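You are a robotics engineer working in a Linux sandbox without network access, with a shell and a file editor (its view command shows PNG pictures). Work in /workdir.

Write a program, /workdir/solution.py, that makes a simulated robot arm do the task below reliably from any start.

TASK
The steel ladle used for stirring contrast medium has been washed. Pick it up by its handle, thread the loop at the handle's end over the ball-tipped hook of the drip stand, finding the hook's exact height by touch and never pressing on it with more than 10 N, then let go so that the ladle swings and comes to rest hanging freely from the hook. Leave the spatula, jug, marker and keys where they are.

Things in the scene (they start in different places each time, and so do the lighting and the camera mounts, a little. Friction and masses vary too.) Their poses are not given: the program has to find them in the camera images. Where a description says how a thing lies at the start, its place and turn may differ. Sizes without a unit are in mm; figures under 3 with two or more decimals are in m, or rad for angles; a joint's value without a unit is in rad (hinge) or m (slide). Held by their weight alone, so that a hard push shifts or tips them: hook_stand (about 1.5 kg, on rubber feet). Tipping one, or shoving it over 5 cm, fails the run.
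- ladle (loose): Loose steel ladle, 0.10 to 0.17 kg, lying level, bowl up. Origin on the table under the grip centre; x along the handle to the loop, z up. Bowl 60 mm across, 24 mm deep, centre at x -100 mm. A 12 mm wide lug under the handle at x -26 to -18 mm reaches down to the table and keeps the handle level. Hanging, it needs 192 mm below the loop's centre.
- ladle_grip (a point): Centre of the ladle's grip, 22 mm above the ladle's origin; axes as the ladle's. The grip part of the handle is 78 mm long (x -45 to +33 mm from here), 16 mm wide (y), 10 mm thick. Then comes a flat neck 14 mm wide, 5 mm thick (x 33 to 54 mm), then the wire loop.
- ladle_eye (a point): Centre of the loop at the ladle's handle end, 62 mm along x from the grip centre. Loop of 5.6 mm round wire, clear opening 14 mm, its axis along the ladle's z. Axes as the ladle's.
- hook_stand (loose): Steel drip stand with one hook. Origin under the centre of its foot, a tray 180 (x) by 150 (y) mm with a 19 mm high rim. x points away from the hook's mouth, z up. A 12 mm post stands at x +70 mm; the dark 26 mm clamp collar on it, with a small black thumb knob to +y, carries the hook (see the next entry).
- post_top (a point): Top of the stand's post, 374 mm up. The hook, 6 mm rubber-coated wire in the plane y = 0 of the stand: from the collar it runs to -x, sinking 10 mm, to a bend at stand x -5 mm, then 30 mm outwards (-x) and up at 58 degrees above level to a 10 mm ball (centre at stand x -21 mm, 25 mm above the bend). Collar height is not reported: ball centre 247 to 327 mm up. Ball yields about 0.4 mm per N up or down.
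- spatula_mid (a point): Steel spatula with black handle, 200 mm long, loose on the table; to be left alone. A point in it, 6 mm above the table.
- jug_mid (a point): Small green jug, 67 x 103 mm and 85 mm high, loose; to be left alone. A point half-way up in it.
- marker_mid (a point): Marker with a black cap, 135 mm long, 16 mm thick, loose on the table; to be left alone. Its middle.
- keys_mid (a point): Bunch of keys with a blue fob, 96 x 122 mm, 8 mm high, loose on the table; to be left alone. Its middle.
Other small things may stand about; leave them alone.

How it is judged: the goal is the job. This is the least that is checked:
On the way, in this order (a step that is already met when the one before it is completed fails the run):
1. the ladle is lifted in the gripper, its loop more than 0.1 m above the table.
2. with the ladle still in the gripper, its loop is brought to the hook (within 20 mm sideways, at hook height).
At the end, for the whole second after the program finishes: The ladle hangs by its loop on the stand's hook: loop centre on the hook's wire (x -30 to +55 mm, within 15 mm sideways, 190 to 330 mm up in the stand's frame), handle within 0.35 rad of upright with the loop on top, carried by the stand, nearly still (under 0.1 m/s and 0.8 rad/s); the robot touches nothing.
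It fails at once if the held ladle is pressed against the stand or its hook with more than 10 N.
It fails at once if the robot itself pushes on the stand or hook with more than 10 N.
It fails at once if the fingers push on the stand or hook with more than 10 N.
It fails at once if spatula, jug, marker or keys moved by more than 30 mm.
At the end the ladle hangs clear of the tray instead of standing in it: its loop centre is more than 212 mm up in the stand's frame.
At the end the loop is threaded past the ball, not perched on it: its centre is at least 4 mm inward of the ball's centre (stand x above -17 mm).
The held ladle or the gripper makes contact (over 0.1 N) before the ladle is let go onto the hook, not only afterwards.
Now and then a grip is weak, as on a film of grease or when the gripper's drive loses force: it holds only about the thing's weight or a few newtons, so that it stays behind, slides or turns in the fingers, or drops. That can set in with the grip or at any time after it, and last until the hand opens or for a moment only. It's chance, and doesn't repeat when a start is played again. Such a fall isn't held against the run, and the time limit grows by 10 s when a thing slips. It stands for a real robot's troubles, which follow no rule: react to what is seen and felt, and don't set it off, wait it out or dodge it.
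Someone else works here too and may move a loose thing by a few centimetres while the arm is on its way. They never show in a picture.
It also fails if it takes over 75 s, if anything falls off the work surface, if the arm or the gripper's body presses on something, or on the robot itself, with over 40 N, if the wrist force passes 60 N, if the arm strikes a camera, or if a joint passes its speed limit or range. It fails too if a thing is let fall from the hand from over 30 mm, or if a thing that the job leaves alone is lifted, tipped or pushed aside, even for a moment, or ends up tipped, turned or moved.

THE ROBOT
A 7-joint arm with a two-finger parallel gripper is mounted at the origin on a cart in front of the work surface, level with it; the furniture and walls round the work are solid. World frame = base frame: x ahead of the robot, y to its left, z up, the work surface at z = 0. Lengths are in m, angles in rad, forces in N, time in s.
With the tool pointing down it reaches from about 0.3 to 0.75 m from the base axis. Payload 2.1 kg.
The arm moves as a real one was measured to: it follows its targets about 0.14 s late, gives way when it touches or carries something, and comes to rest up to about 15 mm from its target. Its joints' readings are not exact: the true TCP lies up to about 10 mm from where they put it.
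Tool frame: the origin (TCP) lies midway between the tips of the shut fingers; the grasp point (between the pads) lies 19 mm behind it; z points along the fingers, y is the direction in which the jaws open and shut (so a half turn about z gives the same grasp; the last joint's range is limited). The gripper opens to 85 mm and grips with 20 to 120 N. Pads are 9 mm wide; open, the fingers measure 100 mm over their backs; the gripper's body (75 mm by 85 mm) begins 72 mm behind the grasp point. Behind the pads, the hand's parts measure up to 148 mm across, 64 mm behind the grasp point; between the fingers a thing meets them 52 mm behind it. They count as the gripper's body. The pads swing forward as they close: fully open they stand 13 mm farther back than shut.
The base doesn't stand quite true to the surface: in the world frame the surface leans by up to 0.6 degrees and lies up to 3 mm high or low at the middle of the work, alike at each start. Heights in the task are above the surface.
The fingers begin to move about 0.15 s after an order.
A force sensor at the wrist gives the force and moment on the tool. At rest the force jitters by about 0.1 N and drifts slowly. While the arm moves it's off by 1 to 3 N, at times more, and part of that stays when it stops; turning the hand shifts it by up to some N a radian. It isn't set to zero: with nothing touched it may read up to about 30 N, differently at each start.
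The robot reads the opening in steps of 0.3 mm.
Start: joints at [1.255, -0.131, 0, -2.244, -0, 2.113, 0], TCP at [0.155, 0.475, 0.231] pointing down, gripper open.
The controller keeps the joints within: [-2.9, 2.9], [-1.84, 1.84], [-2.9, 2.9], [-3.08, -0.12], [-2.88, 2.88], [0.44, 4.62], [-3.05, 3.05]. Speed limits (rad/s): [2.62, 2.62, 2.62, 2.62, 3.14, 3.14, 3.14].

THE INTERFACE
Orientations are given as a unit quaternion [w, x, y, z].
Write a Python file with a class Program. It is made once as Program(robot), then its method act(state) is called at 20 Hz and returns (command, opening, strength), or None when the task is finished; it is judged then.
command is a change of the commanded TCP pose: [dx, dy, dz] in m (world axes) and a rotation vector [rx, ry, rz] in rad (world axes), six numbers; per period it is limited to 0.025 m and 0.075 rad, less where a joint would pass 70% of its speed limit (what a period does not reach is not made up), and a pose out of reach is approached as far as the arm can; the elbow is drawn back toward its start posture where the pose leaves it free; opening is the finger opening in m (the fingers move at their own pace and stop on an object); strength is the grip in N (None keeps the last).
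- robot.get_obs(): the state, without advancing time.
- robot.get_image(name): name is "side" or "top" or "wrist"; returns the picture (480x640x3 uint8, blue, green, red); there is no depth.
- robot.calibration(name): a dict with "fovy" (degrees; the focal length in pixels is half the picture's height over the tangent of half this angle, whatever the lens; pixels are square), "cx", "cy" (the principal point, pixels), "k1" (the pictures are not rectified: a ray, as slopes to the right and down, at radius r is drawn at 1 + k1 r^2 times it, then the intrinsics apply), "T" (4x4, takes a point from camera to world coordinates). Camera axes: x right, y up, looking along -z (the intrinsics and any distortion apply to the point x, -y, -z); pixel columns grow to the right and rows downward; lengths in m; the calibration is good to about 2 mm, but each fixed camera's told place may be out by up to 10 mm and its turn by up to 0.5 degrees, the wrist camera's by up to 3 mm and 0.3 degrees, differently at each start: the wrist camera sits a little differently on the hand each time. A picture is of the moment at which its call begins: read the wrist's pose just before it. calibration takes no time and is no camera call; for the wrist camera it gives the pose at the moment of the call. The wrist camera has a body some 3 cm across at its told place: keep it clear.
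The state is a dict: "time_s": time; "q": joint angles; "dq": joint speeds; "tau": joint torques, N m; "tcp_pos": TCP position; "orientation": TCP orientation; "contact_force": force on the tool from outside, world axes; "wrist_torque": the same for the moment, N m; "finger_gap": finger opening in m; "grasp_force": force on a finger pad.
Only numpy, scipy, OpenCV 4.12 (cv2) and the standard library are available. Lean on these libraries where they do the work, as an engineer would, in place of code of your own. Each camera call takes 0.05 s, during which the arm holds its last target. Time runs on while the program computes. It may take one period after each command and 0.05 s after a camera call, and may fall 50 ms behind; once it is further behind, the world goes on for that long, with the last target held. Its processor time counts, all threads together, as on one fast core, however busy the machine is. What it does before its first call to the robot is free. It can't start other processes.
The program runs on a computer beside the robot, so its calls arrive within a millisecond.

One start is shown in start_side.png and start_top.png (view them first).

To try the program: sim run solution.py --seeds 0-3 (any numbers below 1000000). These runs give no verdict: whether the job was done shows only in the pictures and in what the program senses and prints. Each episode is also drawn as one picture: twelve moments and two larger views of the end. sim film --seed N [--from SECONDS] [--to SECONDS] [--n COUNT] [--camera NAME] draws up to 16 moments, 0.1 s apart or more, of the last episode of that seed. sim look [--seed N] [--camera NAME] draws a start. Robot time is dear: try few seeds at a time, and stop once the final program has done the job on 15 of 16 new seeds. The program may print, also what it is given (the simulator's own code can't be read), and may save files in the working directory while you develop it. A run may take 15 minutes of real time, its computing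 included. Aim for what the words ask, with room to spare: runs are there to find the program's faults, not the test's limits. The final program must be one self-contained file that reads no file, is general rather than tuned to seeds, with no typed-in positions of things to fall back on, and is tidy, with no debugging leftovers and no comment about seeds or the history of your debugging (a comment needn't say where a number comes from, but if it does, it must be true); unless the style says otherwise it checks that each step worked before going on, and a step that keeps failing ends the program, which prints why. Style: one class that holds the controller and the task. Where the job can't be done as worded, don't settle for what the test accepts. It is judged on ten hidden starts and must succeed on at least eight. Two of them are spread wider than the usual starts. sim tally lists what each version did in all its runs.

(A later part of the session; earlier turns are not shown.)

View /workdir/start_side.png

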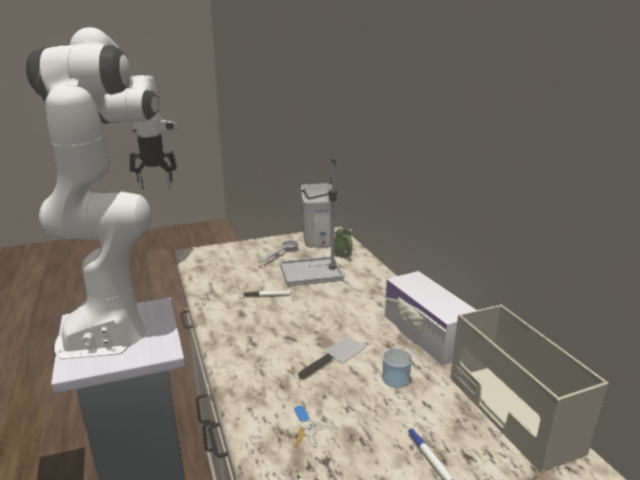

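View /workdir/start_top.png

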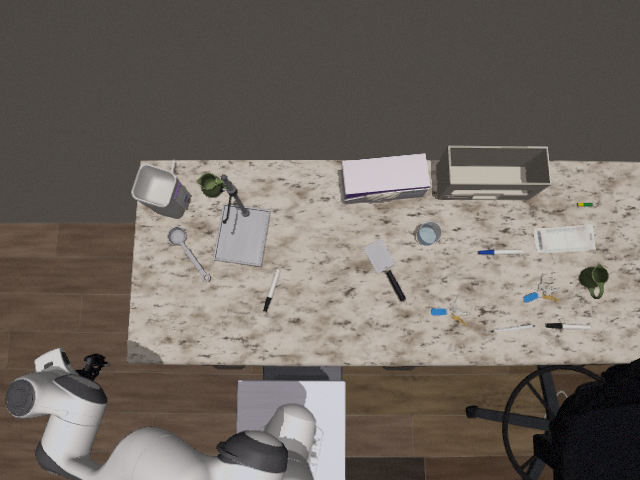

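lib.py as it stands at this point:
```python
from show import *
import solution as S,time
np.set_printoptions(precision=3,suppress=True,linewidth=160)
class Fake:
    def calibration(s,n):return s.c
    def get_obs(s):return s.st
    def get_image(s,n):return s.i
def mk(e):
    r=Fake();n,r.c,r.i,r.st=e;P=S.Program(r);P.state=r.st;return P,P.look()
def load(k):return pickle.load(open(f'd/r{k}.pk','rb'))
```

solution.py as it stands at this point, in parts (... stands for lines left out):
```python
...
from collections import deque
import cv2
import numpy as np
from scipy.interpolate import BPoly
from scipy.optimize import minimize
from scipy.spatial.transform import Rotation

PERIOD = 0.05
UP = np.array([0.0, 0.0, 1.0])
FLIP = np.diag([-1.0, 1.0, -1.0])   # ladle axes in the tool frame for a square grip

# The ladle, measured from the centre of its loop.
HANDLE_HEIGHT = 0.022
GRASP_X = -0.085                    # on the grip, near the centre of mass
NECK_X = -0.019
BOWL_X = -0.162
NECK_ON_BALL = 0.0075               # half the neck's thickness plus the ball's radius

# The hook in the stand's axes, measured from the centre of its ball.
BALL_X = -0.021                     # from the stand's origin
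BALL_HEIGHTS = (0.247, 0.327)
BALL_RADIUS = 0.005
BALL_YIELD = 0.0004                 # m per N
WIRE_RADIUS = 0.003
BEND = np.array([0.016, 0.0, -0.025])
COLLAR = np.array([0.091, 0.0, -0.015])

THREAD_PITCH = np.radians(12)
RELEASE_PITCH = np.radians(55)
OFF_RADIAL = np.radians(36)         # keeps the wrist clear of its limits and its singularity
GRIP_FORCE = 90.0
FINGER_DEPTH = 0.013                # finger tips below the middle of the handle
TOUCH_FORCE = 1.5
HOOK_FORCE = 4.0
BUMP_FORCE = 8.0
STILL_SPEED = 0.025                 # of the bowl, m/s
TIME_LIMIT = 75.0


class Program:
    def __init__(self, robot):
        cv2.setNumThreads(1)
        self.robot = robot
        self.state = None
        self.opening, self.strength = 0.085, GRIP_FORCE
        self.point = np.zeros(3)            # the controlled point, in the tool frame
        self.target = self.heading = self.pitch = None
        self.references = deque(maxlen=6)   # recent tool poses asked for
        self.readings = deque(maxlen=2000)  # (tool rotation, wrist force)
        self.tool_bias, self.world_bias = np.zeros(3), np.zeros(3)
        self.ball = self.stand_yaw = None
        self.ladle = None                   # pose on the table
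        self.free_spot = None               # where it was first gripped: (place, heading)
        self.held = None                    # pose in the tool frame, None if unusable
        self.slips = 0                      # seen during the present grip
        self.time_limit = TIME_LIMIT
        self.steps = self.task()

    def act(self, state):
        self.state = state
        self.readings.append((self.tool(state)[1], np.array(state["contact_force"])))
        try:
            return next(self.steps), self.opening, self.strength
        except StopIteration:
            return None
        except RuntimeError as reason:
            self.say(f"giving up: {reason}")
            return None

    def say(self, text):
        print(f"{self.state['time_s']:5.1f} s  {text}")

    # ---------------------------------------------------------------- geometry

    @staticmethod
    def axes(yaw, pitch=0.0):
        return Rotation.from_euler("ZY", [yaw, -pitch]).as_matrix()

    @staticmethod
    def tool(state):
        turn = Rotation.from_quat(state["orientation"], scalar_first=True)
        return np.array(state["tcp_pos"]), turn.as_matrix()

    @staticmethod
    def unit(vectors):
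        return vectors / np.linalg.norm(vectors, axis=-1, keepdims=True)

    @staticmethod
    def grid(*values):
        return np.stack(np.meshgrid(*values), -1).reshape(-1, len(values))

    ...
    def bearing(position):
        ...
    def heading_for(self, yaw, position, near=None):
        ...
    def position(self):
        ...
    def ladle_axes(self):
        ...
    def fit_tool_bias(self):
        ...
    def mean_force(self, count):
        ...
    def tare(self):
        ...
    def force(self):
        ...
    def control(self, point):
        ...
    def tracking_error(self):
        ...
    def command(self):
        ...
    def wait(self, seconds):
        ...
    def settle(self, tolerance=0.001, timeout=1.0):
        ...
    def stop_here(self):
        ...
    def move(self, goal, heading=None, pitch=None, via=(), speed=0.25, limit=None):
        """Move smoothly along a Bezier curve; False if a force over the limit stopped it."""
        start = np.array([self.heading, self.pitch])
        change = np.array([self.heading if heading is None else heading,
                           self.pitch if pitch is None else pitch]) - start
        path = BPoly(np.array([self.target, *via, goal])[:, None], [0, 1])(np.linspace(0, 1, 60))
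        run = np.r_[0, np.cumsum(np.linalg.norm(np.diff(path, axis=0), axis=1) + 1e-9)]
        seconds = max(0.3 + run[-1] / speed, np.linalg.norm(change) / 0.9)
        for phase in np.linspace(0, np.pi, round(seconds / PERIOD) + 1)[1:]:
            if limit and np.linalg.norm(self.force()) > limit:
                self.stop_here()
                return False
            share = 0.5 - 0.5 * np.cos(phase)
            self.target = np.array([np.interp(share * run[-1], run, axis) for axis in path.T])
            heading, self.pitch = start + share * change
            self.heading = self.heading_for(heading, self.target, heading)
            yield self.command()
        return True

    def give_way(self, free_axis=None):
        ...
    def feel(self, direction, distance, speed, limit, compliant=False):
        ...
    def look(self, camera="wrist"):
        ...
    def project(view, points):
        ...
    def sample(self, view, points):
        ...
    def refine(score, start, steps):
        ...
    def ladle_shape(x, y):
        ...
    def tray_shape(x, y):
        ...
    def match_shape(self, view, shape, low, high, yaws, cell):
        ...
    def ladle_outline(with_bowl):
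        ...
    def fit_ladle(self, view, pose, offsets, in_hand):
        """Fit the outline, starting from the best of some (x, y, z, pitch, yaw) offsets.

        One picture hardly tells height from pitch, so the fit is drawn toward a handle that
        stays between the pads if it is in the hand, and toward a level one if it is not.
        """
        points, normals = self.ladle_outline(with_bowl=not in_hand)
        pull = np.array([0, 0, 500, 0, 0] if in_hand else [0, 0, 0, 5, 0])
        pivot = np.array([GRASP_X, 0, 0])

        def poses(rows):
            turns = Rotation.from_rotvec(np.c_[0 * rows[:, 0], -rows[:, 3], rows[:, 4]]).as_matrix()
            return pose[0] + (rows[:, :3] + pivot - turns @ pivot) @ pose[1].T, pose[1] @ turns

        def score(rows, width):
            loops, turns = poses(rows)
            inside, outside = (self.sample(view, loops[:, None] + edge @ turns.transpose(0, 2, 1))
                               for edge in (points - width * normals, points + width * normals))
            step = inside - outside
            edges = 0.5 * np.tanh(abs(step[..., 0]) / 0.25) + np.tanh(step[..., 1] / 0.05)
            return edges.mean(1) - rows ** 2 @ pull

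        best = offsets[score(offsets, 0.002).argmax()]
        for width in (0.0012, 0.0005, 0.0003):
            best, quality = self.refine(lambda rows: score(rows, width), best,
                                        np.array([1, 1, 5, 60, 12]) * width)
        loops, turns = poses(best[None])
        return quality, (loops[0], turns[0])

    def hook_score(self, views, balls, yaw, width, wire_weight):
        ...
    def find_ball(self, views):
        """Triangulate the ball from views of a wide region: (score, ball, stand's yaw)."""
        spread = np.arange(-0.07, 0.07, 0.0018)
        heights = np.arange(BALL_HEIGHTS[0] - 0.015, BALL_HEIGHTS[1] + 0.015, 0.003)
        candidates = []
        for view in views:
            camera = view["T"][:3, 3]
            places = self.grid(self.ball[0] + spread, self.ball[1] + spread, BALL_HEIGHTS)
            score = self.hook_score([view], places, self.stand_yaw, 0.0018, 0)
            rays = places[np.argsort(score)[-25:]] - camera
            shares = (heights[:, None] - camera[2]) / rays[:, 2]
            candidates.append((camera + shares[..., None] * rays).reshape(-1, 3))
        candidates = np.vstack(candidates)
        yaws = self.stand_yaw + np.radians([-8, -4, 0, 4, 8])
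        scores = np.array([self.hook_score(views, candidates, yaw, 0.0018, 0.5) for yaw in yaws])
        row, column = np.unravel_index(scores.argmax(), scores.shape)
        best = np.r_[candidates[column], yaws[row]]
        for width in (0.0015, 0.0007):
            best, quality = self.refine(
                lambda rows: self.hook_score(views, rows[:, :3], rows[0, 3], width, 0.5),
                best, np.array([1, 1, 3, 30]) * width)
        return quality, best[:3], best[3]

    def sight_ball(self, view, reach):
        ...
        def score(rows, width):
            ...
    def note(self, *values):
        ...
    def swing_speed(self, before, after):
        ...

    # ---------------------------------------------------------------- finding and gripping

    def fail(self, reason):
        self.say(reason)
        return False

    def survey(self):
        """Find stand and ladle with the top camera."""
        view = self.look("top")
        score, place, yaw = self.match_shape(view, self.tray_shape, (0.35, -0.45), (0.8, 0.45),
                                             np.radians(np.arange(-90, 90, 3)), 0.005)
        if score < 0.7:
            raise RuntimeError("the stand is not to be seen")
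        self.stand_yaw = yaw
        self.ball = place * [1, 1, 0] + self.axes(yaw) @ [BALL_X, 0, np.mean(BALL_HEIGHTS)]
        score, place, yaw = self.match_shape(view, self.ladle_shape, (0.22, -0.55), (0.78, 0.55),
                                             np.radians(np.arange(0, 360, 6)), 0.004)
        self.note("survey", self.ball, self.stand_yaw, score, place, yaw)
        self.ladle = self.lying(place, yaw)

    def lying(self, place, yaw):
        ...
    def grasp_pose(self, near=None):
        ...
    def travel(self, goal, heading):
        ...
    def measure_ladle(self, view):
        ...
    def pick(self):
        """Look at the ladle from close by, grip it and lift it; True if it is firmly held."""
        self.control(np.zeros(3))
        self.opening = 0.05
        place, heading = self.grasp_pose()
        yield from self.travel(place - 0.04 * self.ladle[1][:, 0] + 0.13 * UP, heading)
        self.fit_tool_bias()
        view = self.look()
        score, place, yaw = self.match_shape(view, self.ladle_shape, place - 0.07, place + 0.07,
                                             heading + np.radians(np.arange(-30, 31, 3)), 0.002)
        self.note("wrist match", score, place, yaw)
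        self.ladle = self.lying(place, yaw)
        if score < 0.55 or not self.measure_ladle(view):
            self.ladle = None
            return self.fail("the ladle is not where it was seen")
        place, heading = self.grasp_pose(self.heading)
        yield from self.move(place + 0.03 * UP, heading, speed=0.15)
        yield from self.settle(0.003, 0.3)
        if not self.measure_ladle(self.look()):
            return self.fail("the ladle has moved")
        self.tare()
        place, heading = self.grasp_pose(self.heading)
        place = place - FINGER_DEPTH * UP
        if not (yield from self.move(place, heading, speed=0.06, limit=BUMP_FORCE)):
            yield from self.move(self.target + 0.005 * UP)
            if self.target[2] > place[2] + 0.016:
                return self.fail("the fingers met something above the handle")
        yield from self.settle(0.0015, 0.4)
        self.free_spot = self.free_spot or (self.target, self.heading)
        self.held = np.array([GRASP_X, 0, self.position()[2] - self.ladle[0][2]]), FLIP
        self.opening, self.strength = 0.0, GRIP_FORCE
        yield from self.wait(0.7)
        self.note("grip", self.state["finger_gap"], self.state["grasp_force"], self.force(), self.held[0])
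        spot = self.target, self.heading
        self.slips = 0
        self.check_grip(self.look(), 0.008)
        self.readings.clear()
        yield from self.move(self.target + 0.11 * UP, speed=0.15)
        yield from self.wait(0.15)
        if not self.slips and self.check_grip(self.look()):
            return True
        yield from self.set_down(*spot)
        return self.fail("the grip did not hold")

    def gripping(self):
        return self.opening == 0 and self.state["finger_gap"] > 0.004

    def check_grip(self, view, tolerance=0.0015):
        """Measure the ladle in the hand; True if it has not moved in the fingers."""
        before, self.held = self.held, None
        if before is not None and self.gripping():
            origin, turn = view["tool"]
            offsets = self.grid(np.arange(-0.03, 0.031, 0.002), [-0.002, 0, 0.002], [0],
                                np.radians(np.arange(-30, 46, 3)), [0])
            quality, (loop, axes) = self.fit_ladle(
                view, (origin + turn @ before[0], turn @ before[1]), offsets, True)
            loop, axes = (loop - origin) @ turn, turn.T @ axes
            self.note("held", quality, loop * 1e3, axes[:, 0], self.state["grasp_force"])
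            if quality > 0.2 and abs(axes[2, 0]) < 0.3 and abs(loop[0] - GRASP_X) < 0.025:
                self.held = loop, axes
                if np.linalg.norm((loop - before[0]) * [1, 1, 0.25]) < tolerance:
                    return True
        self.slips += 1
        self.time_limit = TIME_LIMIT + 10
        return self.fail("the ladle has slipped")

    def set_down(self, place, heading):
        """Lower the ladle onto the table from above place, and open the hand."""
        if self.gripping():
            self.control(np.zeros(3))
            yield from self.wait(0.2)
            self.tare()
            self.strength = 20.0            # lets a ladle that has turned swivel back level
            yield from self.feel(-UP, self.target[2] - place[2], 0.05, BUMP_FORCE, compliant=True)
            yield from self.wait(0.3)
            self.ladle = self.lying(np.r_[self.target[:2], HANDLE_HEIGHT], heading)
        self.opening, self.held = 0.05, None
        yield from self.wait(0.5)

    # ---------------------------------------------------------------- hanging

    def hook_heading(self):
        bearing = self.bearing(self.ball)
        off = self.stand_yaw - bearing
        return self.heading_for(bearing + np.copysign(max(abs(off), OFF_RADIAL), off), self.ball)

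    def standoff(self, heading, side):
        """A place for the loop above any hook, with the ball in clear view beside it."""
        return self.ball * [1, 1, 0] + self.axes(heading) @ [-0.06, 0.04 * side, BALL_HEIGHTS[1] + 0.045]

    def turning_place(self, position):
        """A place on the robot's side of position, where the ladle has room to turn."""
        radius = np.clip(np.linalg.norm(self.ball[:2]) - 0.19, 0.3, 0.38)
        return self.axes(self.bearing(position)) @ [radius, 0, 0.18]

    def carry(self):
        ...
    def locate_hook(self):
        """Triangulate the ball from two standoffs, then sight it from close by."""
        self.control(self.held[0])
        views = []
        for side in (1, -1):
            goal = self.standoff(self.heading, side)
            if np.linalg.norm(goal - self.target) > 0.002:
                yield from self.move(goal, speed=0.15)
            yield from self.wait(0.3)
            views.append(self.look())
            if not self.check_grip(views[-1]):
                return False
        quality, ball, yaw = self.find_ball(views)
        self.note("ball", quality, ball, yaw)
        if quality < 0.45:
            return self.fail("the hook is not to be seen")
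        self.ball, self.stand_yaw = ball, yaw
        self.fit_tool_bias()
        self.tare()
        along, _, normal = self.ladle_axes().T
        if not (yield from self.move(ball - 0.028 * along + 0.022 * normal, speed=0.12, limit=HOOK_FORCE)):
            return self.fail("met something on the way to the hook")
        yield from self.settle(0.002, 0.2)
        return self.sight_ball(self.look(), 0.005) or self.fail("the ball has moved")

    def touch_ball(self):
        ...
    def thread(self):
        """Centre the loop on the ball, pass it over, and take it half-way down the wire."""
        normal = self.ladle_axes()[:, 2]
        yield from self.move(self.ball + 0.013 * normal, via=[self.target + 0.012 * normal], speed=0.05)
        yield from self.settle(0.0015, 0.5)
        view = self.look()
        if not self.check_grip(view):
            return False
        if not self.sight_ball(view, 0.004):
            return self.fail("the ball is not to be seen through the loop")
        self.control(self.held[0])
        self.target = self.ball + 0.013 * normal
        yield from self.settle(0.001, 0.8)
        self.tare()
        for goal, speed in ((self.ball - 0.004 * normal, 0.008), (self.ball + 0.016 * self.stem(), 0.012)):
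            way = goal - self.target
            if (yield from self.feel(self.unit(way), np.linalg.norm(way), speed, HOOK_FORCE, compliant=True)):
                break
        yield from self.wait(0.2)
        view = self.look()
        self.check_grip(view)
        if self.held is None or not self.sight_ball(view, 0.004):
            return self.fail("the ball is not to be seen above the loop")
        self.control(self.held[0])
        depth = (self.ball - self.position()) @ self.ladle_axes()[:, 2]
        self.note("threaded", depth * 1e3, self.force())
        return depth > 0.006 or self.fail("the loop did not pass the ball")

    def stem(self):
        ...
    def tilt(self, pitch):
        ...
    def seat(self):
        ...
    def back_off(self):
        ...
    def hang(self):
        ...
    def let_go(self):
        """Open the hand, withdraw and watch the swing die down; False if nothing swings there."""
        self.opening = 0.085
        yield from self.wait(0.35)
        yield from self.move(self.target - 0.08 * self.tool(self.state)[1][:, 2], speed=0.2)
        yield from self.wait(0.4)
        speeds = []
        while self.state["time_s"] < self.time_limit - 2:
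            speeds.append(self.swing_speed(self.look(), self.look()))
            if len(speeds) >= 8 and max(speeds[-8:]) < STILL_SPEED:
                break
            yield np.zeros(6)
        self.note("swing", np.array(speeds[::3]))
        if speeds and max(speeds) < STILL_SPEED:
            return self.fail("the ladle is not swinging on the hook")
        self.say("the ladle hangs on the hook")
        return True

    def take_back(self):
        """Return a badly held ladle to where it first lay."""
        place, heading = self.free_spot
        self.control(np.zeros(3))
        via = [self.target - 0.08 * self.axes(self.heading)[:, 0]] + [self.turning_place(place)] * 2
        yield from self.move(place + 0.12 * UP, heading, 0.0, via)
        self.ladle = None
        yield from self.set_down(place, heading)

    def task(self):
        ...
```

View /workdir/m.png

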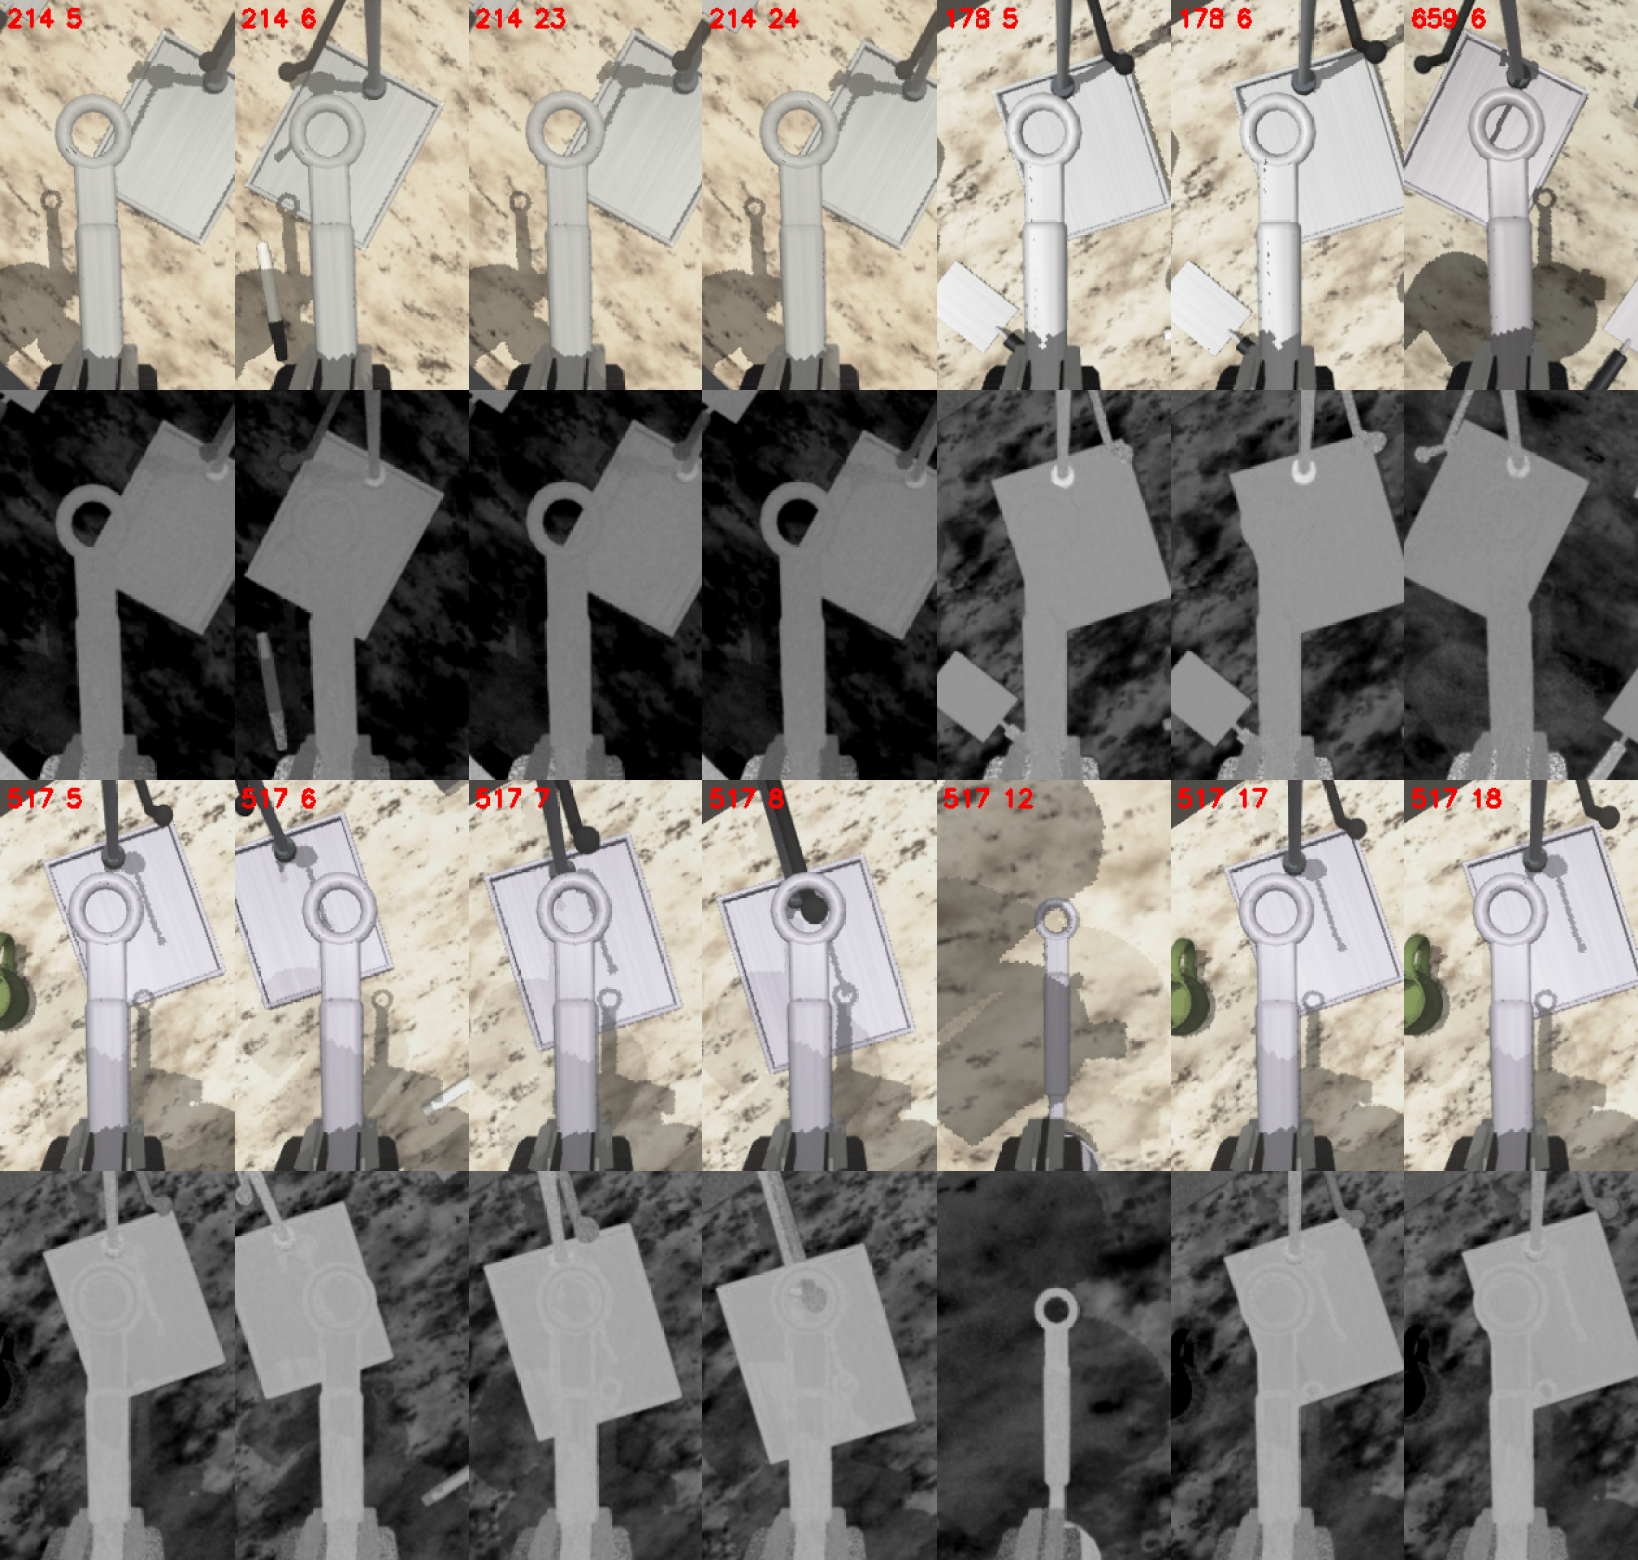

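```bash
cd /workdir; cat > ed.py <<'E'
s=open('solution.py').read()
def rep(a,b):
    global s
    assert s.count(a)==1,a
    s=s.replace(a,b)
E
cat ed.py - > ed1.py <<'E'
rep('''            edges = 0.5 * np.tanh(abs(step[..., 0]) / 0.25) + np.tanh(step[..., 1] / 0.05)
''','''            edges = np.tanh(np.hypot(step[..., 0] / 0.25, np.maximum(step[..., 1], 0) / 0.06))
''')
rep('''        best = offsets[score(offsets, 0.002).argmax()]
        for width in (0.0012, 0.0005, 0.0003):
''','''        widths = (0.0006, 0.0003) if in_hand else (0.0012, 0.0006, 0.0003)
        best = offsets[score(offsets, widths[0]).argmax()]
        for width in widths:
''')
open('solution.py','w').write(s)
E
python3 ed1.py; cat > t2.py <<'E'
from lib import *
PL=[]
for k in ('214','178','659','517','728'):
    log,im=load(k);t=np.array([l[0]['time_s'] for l in log])
    PL.append(plot(t,[[l[0]['grasp_force'],l[0]['finger_gap']*1e3] for l in log],k,1600,200))
    prev=None
    for j,e in enumerate(im[1:],1):
        if not .006<e[3]['finger_gap']<.02: prev=None;continue
        P,v=mk(e);o,R=v['tool']
        if prev is None: prev=np.array([-.085,0,-.013]),S.FLIP;ys=np.arange(-.005,.0051,.001)
        else: ys=[0]
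        pose=(o+R@prev[0],R@prev[1]);t0=time.time()
        q,(l,a)=P.fit_ladle(v,pose,P.grid(np.arange(-.03,.0301,.001),ys,[0],np.radians(np.arange(-30,46,3)),[0]),True)
        t1=time.time()-t0
        q0,(l0,a0)=P.fit_ladle(v,pose,np.zeros((1,5)),True)
        qw,_=P.fit_ladle(v,(pose[0]+pose[1][:,0]*.014,pose[1]),np.zeros((1,5)),True)
        prev=(l-o)@R,R.T@a
        print(k,j,round(q,2),prev[0]*1e3,round(prev[1][2,0],2),'| local',round(q0,2),(l0-o)@R*1e3,'| wrong',round(qw,2),round(t1,2))
cv2.imwrite('m.png',np.vstack(PL))
E
python3 t2.py
```

View /workdir/m.png

```text
214 3 0.6 [-83.816   4.346 -15.401] -0.05 | local 0.16 [-83.67   -0.161 -25.147] | wrong 0.24 0.22
214 4 0.63 [-83.796   4.438 -15.473] -0.06 | local 0.63 [-83.796   4.438 -15.473] | wrong 0.24 0.02
214 5 0.6 [-83.885   4.494 -14.909] -0.06 | local 0.6 [-83.885   4.494 -14.909] | wrong 0.26 0.02
214 6 0.52 [-83.842   4.316 -15.816] -0.06 | local 0.52 [-83.842   4.316 -15.816] | wrong 0.32 0.02
214 9 0.59 [-84.101   3.395 -15.012] -0.05 | local 0.59 [-84.107   3.365 -15.021] | wrong 0.24 0.12
214 10 0.63 [-84.144   3.466 -14.808] -0.06 | local 0.63 [-84.144   3.466 -14.808] | wrong 0.25 0.02
214 11 0.59 [-84.237   3.524 -14.338] -0.05 | local 0.59 [-84.237   3.524 -14.338] | wrong 0.28 0.02
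214 12 0.52 [-84.146   3.364 -15.431] -0.06 | local 0.52 [-84.146   3.364 -15.431] | wrong 0.34 0.02
214 15 0.59 [-84.169   3.356 -14.498] -0.04 | local 0.59 [-84.18    3.359 -14.706] | wrong 0.25 0.12
214 16 0.63 [-84.133   3.422 -15.299] -0.05 | local 0.63 [-84.133   3.422 -15.299] | wrong 0.24 0.02
214 17 0.6 [-84.06    2.674 -19.586] -0.12 | local 0.6 [-84.06    2.674 -19.586] | wrong 0.28 0.02
214 18 0.53 [-84.071   2.611 -20.072] -0.13 | local 0.53 [-84.071   2.611 -20.072] | wrong 0.33 0.02
214 21 0.61 [-84.386   2.742 -15.265] -0.05 | local 0.61 [-84.386   2.757 -15.151] | wrong 0.22 0.12
214 22 0.64 [-84.095   2.679 -21.019] -0.12 | local 0.64 [-84.074   2.688 -20.806] | wrong 0.27 0.02
214 23 0.6 [-84.077   2.661 -20.821] -0.12 | local 0.6 [-84.077   2.661 -20.821] | wrong 0.25 0.02
214 24 0.6 [-84.082   2.631 -20.903] -0.12 | local 0.6 [-84.082   2.631 -20.903] | wrong 0.29 0.02
214 27 0.6 [-84.124   3.321 -15.248] -0.05 | local 0.6 [-84.124   3.384 -15.08 ] | wrong 0.25 0.12
214 28 0.63 [-84.179   3.472 -15.08 ] -0.06 | local 0.63 [-84.179   3.472 -15.08 ] | wrong 0.24 0.02
214 29 0.59 [-84.223   3.466 -15.128] -0.06 | local 0.59 [-84.223   3.466 -15.128] | wrong 0.27 0.02
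214 30 0.52 [-84.184   3.35  -15.565] -0.06 | local 0.52 [-84.184   3.35  -15.565] | wrong 0.33 0.02
178 3 0.63 [-84.557  -0.234 -13.192] -0.02 | local 0.63 [-84.555  -0.235 -13.26 ] | wrong 0.25 0.11
178 4 0.68 [-84.545  -0.22  -13.766] -0.03 | local 0.68 [-84.545  -0.22  -13.766] | wrong 0.31 0.02
178 5 0.61 [-84.463  -0.22  -14.765] -0.03 | local 0.61 [-84.463  -0.22  -14.765] | wrong 0.34 0.02
178 6 0.62 [-84.553  -0.223 -13.506] -0.02 | local 0.62 [-84.553  -0.223 -13.506] | wrong 0.37 0.02
178 9 0.63 [-84.787  -0.566 -13.179] -0.02 | local 0.63 [-84.791  -0.552 -13.081] | wrong 0.25 0.12
178 10 0.67 [-84.806  -0.551 -13.309] -0.03 | local 0.67 [-84.806  -0.551 -13.309] | wrong 0.32 0.02
178 11 0.61 [-84.752  -0.443 -12.937] -0.03 | local 0.61 [-84.752  -0.443 -12.937] | wrong 0.34 0.02
178 14 0.64 [-84.362  -0.4   -15.311] -0.04 | local 0.64 [-84.267  -0.452 -15.864] | wrong 0.26 0.17
178 15 0.68 [-84.325  -0.354 -15.497] -0.04 | local 0.68 [-84.325  -0.354 -15.497] | wrong 0.31 0.02
178 16 0.61 [-84.239  -0.329 -16.308] -0.04 | local 0.61 [-84.239  -0.329 -16.308] | wrong 0.36 0.02
178 19 0.62 [-85.21   -0.627 -12.514] -0.02 | local 0.62 [-85.129  -0.652 -12.961] | wrong 0.27 0.13
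178 20 0.66 [-85.165  -0.621 -12.809] -0.03 | local 0.66 [-85.165  -0.621 -12.809] | wrong 0.31 0.02
178 21 0.63 [-84.15   -0.064 -21.452] -0.15 | local 0.62 [-84.157  -0.073 -21.492] | wrong 0.35 0.03
178 22 0.63 [-84.219   0.011 -21.239] -0.16 | local 0.63 [-84.219   0.011 -21.239] | wrong 0.4 0.02
178 25 0.62 [-85.22   -0.828 -13.643] -0.03 | local 0.62 [-85.289  -0.805 -13.332] | wrong 0.25 0.12
178 26 0.66 [-85.287  -0.832 -13.517] -0.03 | local 0.66 [-85.287  -0.832 -13.517] | wrong 0.31 0.02
178 27 0.6 [-85.2    -0.775 -13.848] -0.04 | local 0.6 [-85.2    -0.775 -13.848] | wrong 0.35 0.02
659 3 0.55 [-85.759   1.092 -16.515] -0.05 | local 0.55 [-85.776   1.097 -16.152] | wrong 0.25 0.13
659 4 0.59 [-85.923   1.105 -16.269] -0.07 | local 0.59 [-85.923   1.105 -16.269] | wrong 0.23 0.02
659 5 0.63 [-85.995   1.189 -15.112] -0.06 | local 0.63 [-85.995   1.189 -15.112] | wrong 0.31 0.02
659 6 0.61 [-85.939   1.274 -15.904] -0.09 | local 0.61 [-85.939   1.274 -15.904] | wrong 0.34 0.02
659 9 0.52 [-83.978   1.32   -9.972] 0.02 | local 0.53 [-85.095   1.186 -10.519] | wrong 0.24 0.11
659 10 0.59 [-84.563   1.059 -13.344] -0.04 | local 0.59 [-84.564   1.055 -13.435] | wrong 0.22 0.02
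659 11 0.62 [-84.629   1.125 -12.63 ] -0.03 | local 0.62 [-84.629   1.125 -12.63 ] | wrong 0.3 0.02
659 12 0.62 [-84.511   1.106 -14.072] -0.06 | local 0.62 [-84.511   1.106 -14.072] | wrong 0.36 0.02
659 15 0.54 [-84.703   1.223 -13.703] -0.03 | local 0.54 [-84.732   1.187 -13.274] | wrong 0.22 0.12
659 16 0.59 [-84.74    1.159 -13.497] -0.04 | local 0.59 [-84.74    1.159 -13.497] | wrong 0.23 0.02
659 17 0.62 [-84.784   1.299 -12.491] -0.03 | local 0.62 [-84.784   1.299 -12.491] | wrong 0.3 0.02
659 18 0.61 [-84.682   1.228 -13.815] -0.05 | local 0.61 [-84.682   1.228 -13.815] | wrong 0.36 0.02
659 21 0.54 [-84.463   1.098 -14.888] -0.05 | local 0.54 [-84.548   1.397 -13.73 ] | wrong 0.24 0.12
659 22 0.59 [-84.717   1.321 -13.889] -0.05 | local 0.59 [-84.717   1.321 -13.889] | wrong 0.23 0.02
517 3 0.64 [-85.089   0.335 -11.695] -0.03 | local 0.64 [-85.089   0.335 -11.695] | wrong 0.24 0.13
517 4 0.68 [-84.99    0.328 -12.357] -0.05 | local 0.68 [-84.99    0.328 -12.357] | wrong 0.24 0.02
517 5 0.57 [-84.973   0.356 -13.222] -0.07 | local 0.57 [-84.973   0.356 -13.222] | wrong 0.41 0.02
517 6 0.57 [-84.822   0.349 -13.467] -0.07 | local 0.57 [-84.822   0.349 -13.467] | wrong 0.35 0.02
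517 7 0.56 [-84.995   0.425 -11.28 ] -0.05 | local 0.56 [-84.995   0.425 -11.28 ] | wrong 0.36 0.02
517 8 0.56 [-85.085   0.353 -13.105] -0.06 | local 0.56 [-85.104   0.224 -13.989] | wrong 0.34 0.02
517 11 0.65 [-84.796   0.654 -13.406] -0.02 | local 0.65 [-84.768   0.655 -13.433] | wrong 0.25 0.12
517 15 0.64 [-84.632   0.19  -12.713] -0.04 | local 0.64 [-84.64    0.232 -12.319] | wrong 0.25 0.13
517 16 0.68 [-84.555   0.226 -12.934] -0.07 | local 0.68 [-84.555   0.226 -12.934] | wrong 0.27 0.02
517 17 0.61 [-84.603   0.168 -13.436] -0.08 | local 0.61 [-84.603   0.168 -13.436] | wrong 0.3 0.02
517 18 0.62 [-84.614   0.231 -12.691] -0.07 | local 0.62 [-84.614   0.231 -12.691] | wrong 0.39 0.02
517 21 0.65 [-84.669   0.497 -12.313] -0.0 | local 0.65 [-84.649   0.503 -12.381] | wrong 0.24 0.13
517 22 0.66 [-84.764   0.56  -11.808] -0.02 | local 0.66 [-84.764   0.56  -11.808] | wrong 0.26 0.02
517 23 0.6 [-84.696   0.531 -12.658] -0.05 | local 0.6 [-84.696   0.531 -12.658] | wrong 0.37 0.02
517 26 0.64 [-84.851   0.542 -11.657] -0.03 | local 0.64 [-84.817   0.53  -12.063] | wrong 0.25 0.12
517 27 0.68 [-84.761   0.525 -12.183] -0.05 | local 0.68 [-84.761   0.525 -12.183] | wrong 0.25 0.02
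517 28 0.62 [-84.814   0.496 -12.44 ] -0.06 | local 0.62 [-84.814   0.496 -12.44 ] | wrong 0.3 0.02
728 3 0.67 [-83.077  -0.535 -17.061] -0.07 | local 0.67 [-83.102  -0.486 -16.589] | wrong 0.26 0.16
728 4 0.57 [-83.259  -0.545 -16.447] -0.07 | local 0.57 [-83.259  -0.545 -16.447] | wrong 0.29 0.02
728 5 0.58 [-83.258  -0.56  -16.972] -0.08 | local 0.58 [-83.258  -0.56  -16.972] | wrong 0.35 0.02
728 6 0.6 [-83.096  -0.631 -17.226] -0.08 | local 0.6 [-83.096  -0.631 -17.226] | wrong 0.33 0.02
728 7 0.59 [-83.08   -0.674 -16.981] -0.08 | local 0.59 [-83.08   -0.674 -16.981] | wrong 0.29 0.02
728 8 0.58 [-82.896  -0.735 -17.907] -0.11 | local 0.58 [-82.896  -0.735 -17.907] | wrong 0.31 0.02
728 9 0.63 [-83.036  -0.526 -16.239] -0.1 | local 0.63 [-83.036  -0.526 -16.239] | wrong 0.29 0.02
728 10 0.6 [-82.943  -0.77  -18.403] -0.12 | local 0.6 [-82.943  -0.77  -18.403] | wrong 0.31 0.02
```

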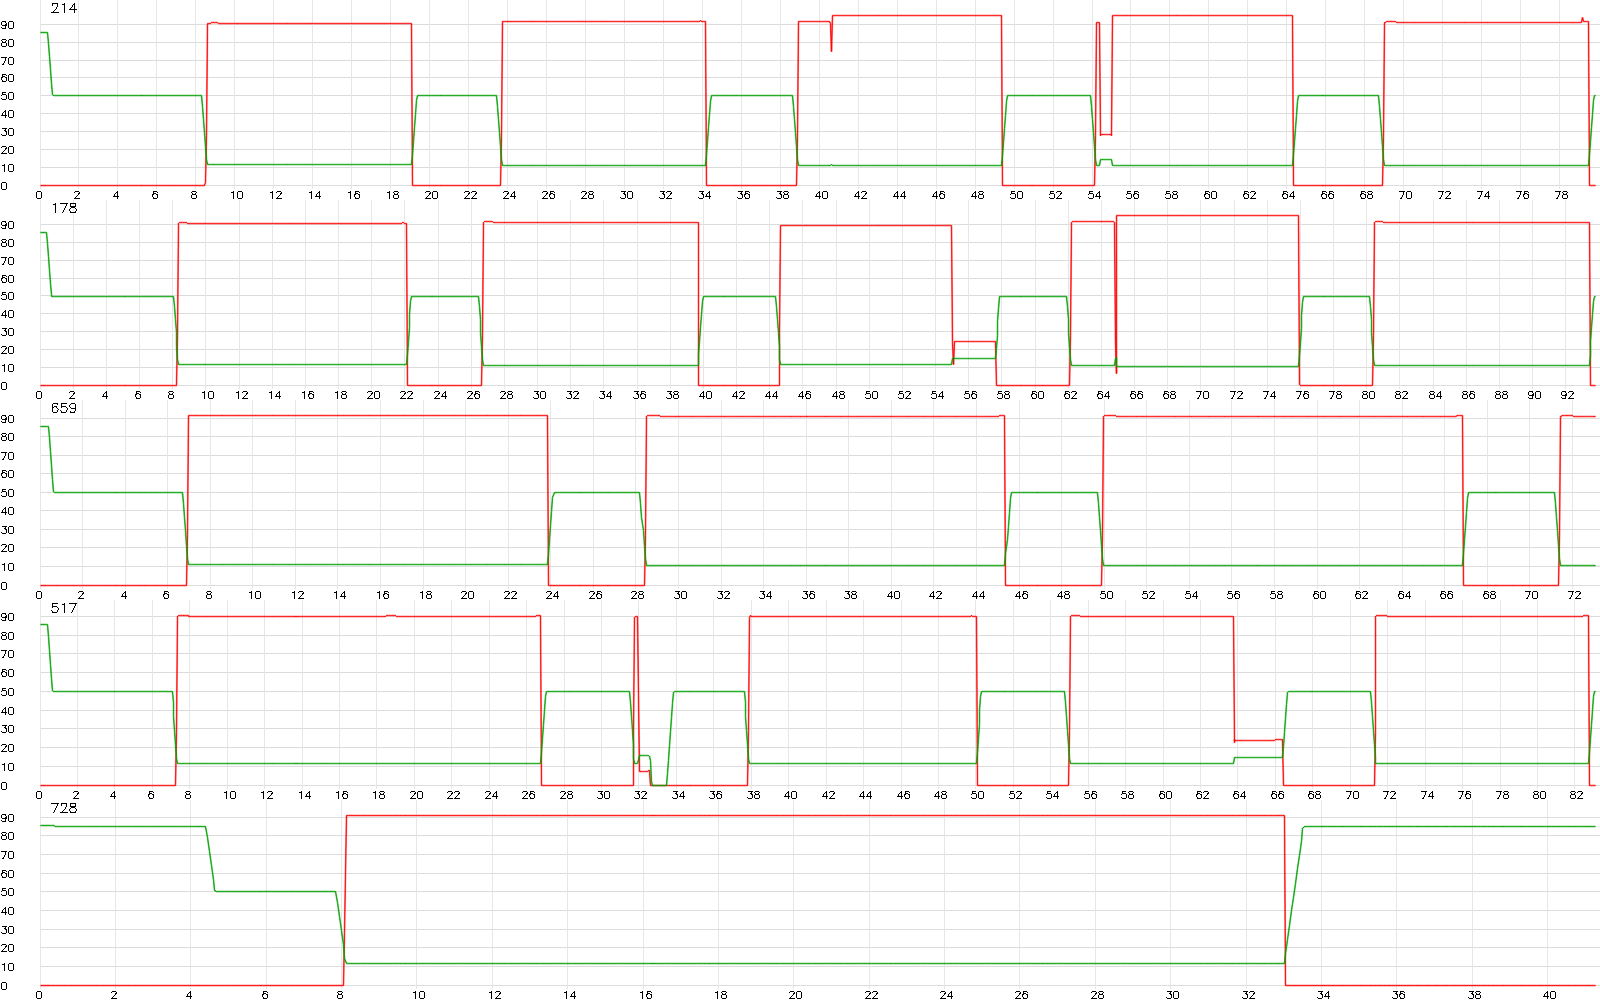

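```bash
cd /workdir; cat > t3.py <<'E'
from lib import *
for k in ('214','178','659','517'):
    log,im=load(k);t=np.array([l[0]['time_s'] for l in log]);g=np.array([l[0]['finger_gap'] for l in log]);z=np.array([l[0]['tcp_pos'][2] for l in log])
    R=np.array([S.Program.tool(l[0])[1] for l in log]);F=np.array([l[0]['contact_force'] for l in log]);M=np.array([l[0]['wrist_torque'] for l in log])
    r0=R[np.argmax(g<.02)];same=np.abs(R-r0).max((1,2))<.05
    a=same&(g>.04)&(z<.1)&(z>.03);b=same&(g<.02)&(g>.006)&(z>.04)
    dF=(F[b].mean(0)-F[a].mean(0))@r0;dM=(M[b].mean(0)-M[a].mean(0))@r0
    print(k,a.sum(),b.sum(),dF,dM*1e3,'com x',-dM[1]/dF[2]*1e3)
E
python3 t3.py
```

```text
214 161 436 [-0.001 -0.192  1.237] [ 31.334 -24.726  -1.679] com x 19.99055698455406
178 151 345 [ 0.027 -0.066  1.086] [ 11.487 -16.51    0.942] com x 15.204193067597895
659 121 232 [ 0.038 -0.148  0.989] [ -5.162 -13.221  -0.095] com x 13.36165209012761
517 167 259 [ 0.048 -0.014  1.109] [-0.067 -9.198 -0.34 ] com x 8.297135220137184
```

```bash
cd /workdir; cat ed.py - > ed1.py <<'E'
rep("GRASP_X = -0.085 ","GRASP_X = -0.094 ")
rep('''        if not (yield from self.move(place, heading, speed=0.06''','''        if not (yield from self.move(place, heading, speed=0.06''')
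rep('''        spot = self.target, self.heading
        self.slips = 0
        self.check_grip(self.look(), 0.008)
        self.readings.clear()
        yield from self.move(self.target + 0.11 * UP, speed=0.15)
        yield from self.wait(0.15)
        if not self.slips and self.check_grip(self.look()):
            return True
        yield from self.set_down(*spot)
        return self.fail("the grip did not hold")

    def gripping(self):
        return self.opening == 0 and self.state["finger_gap"] > 0.004

    def check_grip(self, view, tolerance=0.0015):
        """Measure the ladle in the hand; True if it has not moved in the fingers."""
        before, self.held = self.held, None
        if before is not None and self.gripping():
            origin, turn = view["tool"]
            offsets = self.grid(np.arange(-0.03, 0.031, 0.002), [-0.002, 0, 0.002], [0],
                                np.radians(np.arange(-30, 46, 3)), [0])
            quality, (loop, axes) = self.fit_ladle(
                view, (origin + turn @ before[0], turn @ before[1]), offsets, True)
            loop, axes = (loop - origin) @ turn, turn.T @ axes
            self.note("held", quality, loop * 1e3, axes[:, 0], self.state["grasp_force"])
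            if quality > 0.2 and abs(axes[2, 0]) < 0.3 and abs(loop[0] - GRASP_X) < 0.025:
                self.held = loop, axes
                if np.linalg.norm((loop - before[0]) * [1, 1, 0.25]) < tolerance:
                    return True
        self.slips += 1
''','''        self.slips = 0
        self.measure_grip(self.look(), sideways=np.arange(-0.006, 0.0061, 0.001))
        self.readings.clear()
        if self.held is not None and self.state["grasp_force"] > GRIP_FORCE / 2:
            yield from self.move(self.target + 0.11 * UP, speed=0.15)
            yield from self.wait(0.15)
            if self.check_grip(self.look()):
                return True
        yield from self.set_down(place)
        return self.fail("the grip did not hold")

    def gripping(self):
        return self.opening == 0 and self.state["finger_gap"] > 0.004

    def measure_grip(self, view, sideways=(0,)):
        """Update the ladle's pose in the hand; it is None if the ladle can't be hung like that."""
        before, self.held = self.held, None
        if before is None or not self.gripping():
            return
        origin, turn = view["tool"]
        offsets = self.grid(np.linspace(-0.025, 0.025, 51), sideways, [0],
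                            np.radians(np.arange(-24, 25, 3)), [0])
        quality, (loop, axes) = self.fit_ladle(
            view, (origin + turn @ before[0], turn @ before[1]), offsets, True)
        loop, axes = (loop - origin) @ turn, turn.T @ axes
        self.note("held", quality, loop * 1e3, axes[:, 0], self.state["grasp_force"])
        if quality > 0.44 and abs(axes[2, 0]) < 0.35 and abs(loop[0] - GRASP_X) < 0.025:
            self.held = loop, axes

    def check_grip(self, view):
        """True if the ladle has not moved in the fingers."""
        before = self.held
        self.measure_grip(view)
        if self.held is not None and np.linalg.norm((self.held[0] - before[0]) * [1, 1, 0.3]) < 0.0015:
            return True
        self.slips += 1
''')
rep('''    def set_down(self, place, heading):
        """Lower the ladle onto the table from above place, and open the hand."""
        if self.gripping():
''','''    def set_down(self, place):
        """Lower the ladle onto the table from above place, and open the hand."""
        if self.gripping() and self.target[2] > place[2] + 0.005:
''')
rep('''            self.strength = 20.0            # lets a ladle that has turned swivel back level
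            yield from self.feel(-UP, self.target[2] - place[2], 0.05, BUMP_FORCE, compliant=True)
            yield from self.wait(0.3)
            self.ladle = self.lying(np.r_[self.target[:2], HANDLE_HEIGHT], heading)
''','''            if (yield from self.feel(-UP, self.target[2] - place[2], 0.05, 3.0)):
                self.opening = LOOSE_GAP    # a ladle that has turned swivels back as its bowl lands
                yield from self.wait(0.3)
                yield from self.feel(-UP, self.target[2] - place[2], 0.04, BUMP_FORCE, compliant=True)
            yield from self.wait(0.3)
            self.ladle = self.lying(np.r_[self.target[:2], HANDLE_HEIGHT], self.heading)
''')
rep("yield from self.set_down(place, heading)","yield from self.set_down(place)")
rep("self.opening, self.strength = 0.0, GRIP_FORCE","self.opening = 0.0")
rep("self.opening, self.strength = 0.085, GRIP_FORCE","self.opening = 0.085")
rep("self.opening, self.strength\n","self.opening, GRIP_FORCE\n")
rep("GRIP_FORCE = 90.0\n","GRIP_FORCE = 90.0\nLOOSE_GAP = 0.015\n")
rep('''    def standoff(self, heading, side):
        """A place for the loop above any hook, with the ball in clear view beside it."""
        return self.ball * [1, 1, 0] + self.axes(heading) @ [-0.06, 0.04 * side, BALL_HEIGHTS[1] + 0.045]
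''','''    def standoff(self, heading, side):
        """A place for the loop above any hook, with the ball in clear view beside it."""
        offset = [-0.05, 0.045 * side, BALL_HEIGHTS[1] + 0.045]
        return self.ball * [1, 1, 0] + self.axes(heading) @ offset
''')
rep('''        if quality < 0.45:
            return self.fail("the hook is not to be seen")
''','''        if quality < 0.5:
            _, place, yaw = self.match_shape(views[-1], self.tray_shape, self.ball - 0.1, self.ball + 0.1,
                                             self.stand_yaw + np.radians(np.arange(-24, 25, 3)), 0.004)
            self.place_stand(place, yaw)
            return self.fail("the hook is not where it was seen")
''')
rep('''        self.stand_yaw = yaw
        self.ball = place * [1, 1, 0] + self.axes(yaw) @ [BALL_X, 0, np.mean(BALL_HEIGHTS)]
''','''        self.place_stand(place, yaw)
''')
rep('''    def survey(self):''','''    def place_stand(self, place, yaw):
        self.stand_yaw = yaw
        self.ball = place * [1, 1, 0] + self.axes(yaw) @ [BALL_X, 0, np.mean(BALL_HEIGHTS)]

    def survey(self):''')
rep('''            best, quality = self.refine(
                lambda rows: self.hook_score(views, rows[:, :3], rows[0, 3], width, 0.5),
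                best, np.array([1, 1, 3, 30]) * width)
        return quality, best[:3], best[3]
''','''            best, _ = self.refine(
                lambda rows: self.hook_score(views, rows[:, :3], rows[0, 3], width, 0.5),
                best, np.array([1, 1, 3, 30]) * width)
        worst = min(self.hook_score([view], best[None, :3], best[3], 0.001, 0.3)[0] for view in views)
        return worst, best[:3], best[3]
''')
rep('''            if limit and np.linalg.norm(self.force()) > limit:
                self.stop_here()
                return False
''','''            if limit and np.linalg.norm(self.force()) > limit:
                self.stop_here()
                return False
            if self.held is not None and not self.gripping():
                return False
''')
rep('''False if a force over the limit stopped it."""''','''False if a force or a dropped ladle stopped it."""''')
rep('''        self.opening = 0.085
        yield from self.wait(0.35)''','''        self.opening, self.held = 0.085, None
        yield from self.wait(0.35)''')
rep('''        yield from self.settle(0.001, 0.8)''','''        yield from self.settle(0.001, 1.2)''')
open('solution.py','w').write(s)
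E
python3 ed1.py; cat > t4.py <<'E'
from lib import *
for k,pairs in (('214',[(5,6),(11,12)]),('659',[(5,6),(11,12)]),('517',[(5,6)]),('728',[(4,5)])):
    log,im=load(k);P,v=mk(im[0]);P.survey();b0,y0=P.ball,P.stand_yaw
    for a,b in pairs:
        for d in ([0,0,0],[.04,-.03,0],[.15,.15,0]):
            P.ball=b0+d;t=time.time();vs=[mk(im[a])[1],mk(im[b])[1]];print(k,P.find_ball(vs),round(time.time()-t,2))
        print('  tray',[P.match_shape(w,P.tray_shape,b0-.1,b0+.1,y0+np.radians(np.arange(-24,25,3)),.004) for w in vs],y0)
    P.note=lambda *a:print('  ',a)
    P.robot.get_image=None
    v=mk(im[1])[1];pl,h=P.grasp_pose();sc,pl,yaw=P.match_shape(v,P.ladle_shape,pl-.07,pl+.07,h+np.radians(np.arange(-30,31,3)),.002);P.ladle=P.lying(pl,yaw)
    P.measure_ladle(v);P.measure_ladle(mk(im[2])[1]);L=P.ladle
    for d in ([.02,0,0],[0,.02,0],[0,-.04,0]):P.ladle=(L[0]+L[1]@d,L[1]);P.measure_ladle(mk(im[2])[1])
E
python3 t4.py | sed 's/np.float..//g'
```

```text
214 ((0.7276850930200174), array([0.498, 0.071, 0.28 ]), (0.28157131044328915)) 0.12
214 ((0.7274184381105724), array([0.498, 0.071, 0.28 ]), (0.2825400216890939)) 0.11
214 ((0.2947157615316638), array([0.7  , 0.223, 0.275]), (0.6574123489157182)) 0.11
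  tray [(0.8414456248283386, array([0.522, 0.08 , 0.022]), (0.2617993877991494)), (0.8681509494781494, array([0.522, 0.08 , 0.022]), (0.2617993877991494))] 0.2617993877991494
214 ((0.729068495601286), array([0.498, 0.071, 0.28 ]), (0.2838458054926628)) 0.1
214 ((0.730067387653085), array([0.498, 0.071, 0.28 ]), (0.28423590474541244)) 0.11
214 ((0.25183762120902364), array([0.737, 0.322, 0.306]), (0.5205312003463684)) 0.12
  tray [(0.8435037732124329, array([0.522, 0.08 , 0.022]), (0.2617993877991494)), (0.8674585819244385, array([0.522, 0.08 , 0.022]), (0.2617993877991494))] 0.2617993877991494
   ('fit', (0.37249632609404854), array([ 0.481, -0.271,  0.031]), array([0.777, 0.628, 0.028]))
   ('fit', (0.4682476993083599), array([ 0.481, -0.271,  0.03 ]), array([0.778, 0.627, 0.042]))
   ('fit', (0.21854971349377303), array([ 0.495, -0.259,  0.04 ]), array([0.783, 0.622, 0.   ]))
   ('fit', (0.17383094986242617), array([ 0.473, -0.26 ,  0.02 ]), array([ 0.807,  0.59 , -0.001]))
   ('fit', (0.08565282431926687), array([ 0.498, -0.299,  0.034]), array([ 0.765,  0.644, -0.004]))
659 ((0.9237278719934133), array([ 0.561, -0.037,  0.265]), (0.07913617034628505)) 0.13
659 ((0.9227681585515923), array([ 0.561, -0.037,  0.265]), (0.0786061218361612)) 0.13
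659 ((0.38430392674098796), array([0.772, 0.055, 0.244]), (0.13903380155589964)) 0.12
  tray [(0.8397408723831177, array([ 0.587, -0.035,  0.022]), (0.05235987755982989)), (0.8315950632095337, array([ 0.587, -0.035,  0.022]), (0.05235987755982989))] 0.05235987755982989
659 ((0.9473329516879927), array([ 0.561, -0.037,  0.264]), (0.07395784798106746)) 0.12
659 ((0.9497344521805644), array([ 0.561, -0.037,  0.264]), (0.07452105884675936)) 0.11
659 ((0.3799846204940248), array([0.779, 0.056, 0.244]), (0.26130887549162224)) 0.1
  tray [(0.8376465439796448, array([ 0.587, -0.035,  0.022]), (0.05235987755982989)), (0.827822744846344, array([ 0.587, -0.035,  0.022]), (0.05235987755982989))] 0.05235987755982989
   ('fit', (0.34146473506567226), array([0.405, 0.233, 0.03 ]), array([ 0.592, -0.806,  0.03 ]))
   ('fit', (0.4517810747071858), array([0.405, 0.232, 0.033]), array([ 0.593, -0.805,  0.029]))
   ('fit', (0.2188613609328709), array([0.417, 0.219, 0.033]), array([ 0.616, -0.788,  0.007]))
   ('fit', (0.1620297186914036), array([0.423, 0.24 , 0.021]), array([ 0.623, -0.782,  0.011]))
   ('fit', (0.11127026284819282), array([0.365, 0.208, 0.031]), array([ 0.571, -0.821,  0.008]))
517 ((0.8008709919656842), array([0.636, 0.058, 0.301]), (-0.24944418220951803)) 0.12
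517 ((0.802127830695379), array([0.636, 0.058, 0.3  ]), (-0.2503238014165343)) 0.12
517 ((0.006216981286902761), array([0.715, 0.262, 0.241]), (-0.2318366184681838)) 0.11
  tray [(0.8566129803657532, array([0.657, 0.058, 0.022]), (-0.2617993877991494)), (0.8833984732627869, array([0.657, 0.054, 0.022]), (-0.2617993877991494))] -0.2617993877991494
   ('fit', (0.413349701639903), array([0.356, 0.232, 0.028]), array([-0.968,  0.249,  0.023]))
   ('fit', (0.5120059054352287), array([0.356, 0.231, 0.028]), array([-0.968,  0.249,  0.015]))
   ('fit', (0.2093363006102638), array([0.341, 0.237, 0.028]), array([-0.958,  0.285,  0.008]))
   ('fit', (0.16307141216359003), array([0.347, 0.213, 0.013]), array([-0.976,  0.217,  0.008]))
   ('fit', (0.10540079174169396), array([0.369, 0.271, 0.046]), array([-0.97 ,  0.241,  0.01 ]))
728 ((0.8557412316171956), array([0.552, 0.011, 0.318]), (-0.2864685549659801)) 0.11
728 ((0.8550448866534192), array([0.552, 0.011, 0.318]), (-0.2859467680966806)) 0.1
728 ((0.3148701700839201), array([0.632, 0.2  , 0.266]), (-0.24816944289024723)) 0.11
  tray [(0.846922755241394, array([0.576, 0.009, 0.022]), (-0.2617993877991494)), (0.8821655511856079, array([0.576, 0.009, 0.022]), (-0.2617993877991494))] -0.3141592653589793
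   ('fit', (0.44130285830567273), array([0.453, 0.264, 0.031]), array([0.268, 0.963, 0.027]))
   ('fit', (0.512508735572062), array([0.454, 0.263, 0.033]), array([0.27 , 0.962, 0.037]))
   ('fit', (0.21379545213817766), array([0.46 , 0.28 , 0.042]), array([ 0.267,  0.964, -0.008]))
   ('fit', (0.139616535937708), array([0.435, 0.263, 0.028]), array([ 0.243,  0.97 , -0.   ]))
   ('fit', (0.06885297816017519), array([0.49 , 0.249, 0.044]), array([0.234, 0.972, 0.015]))
```

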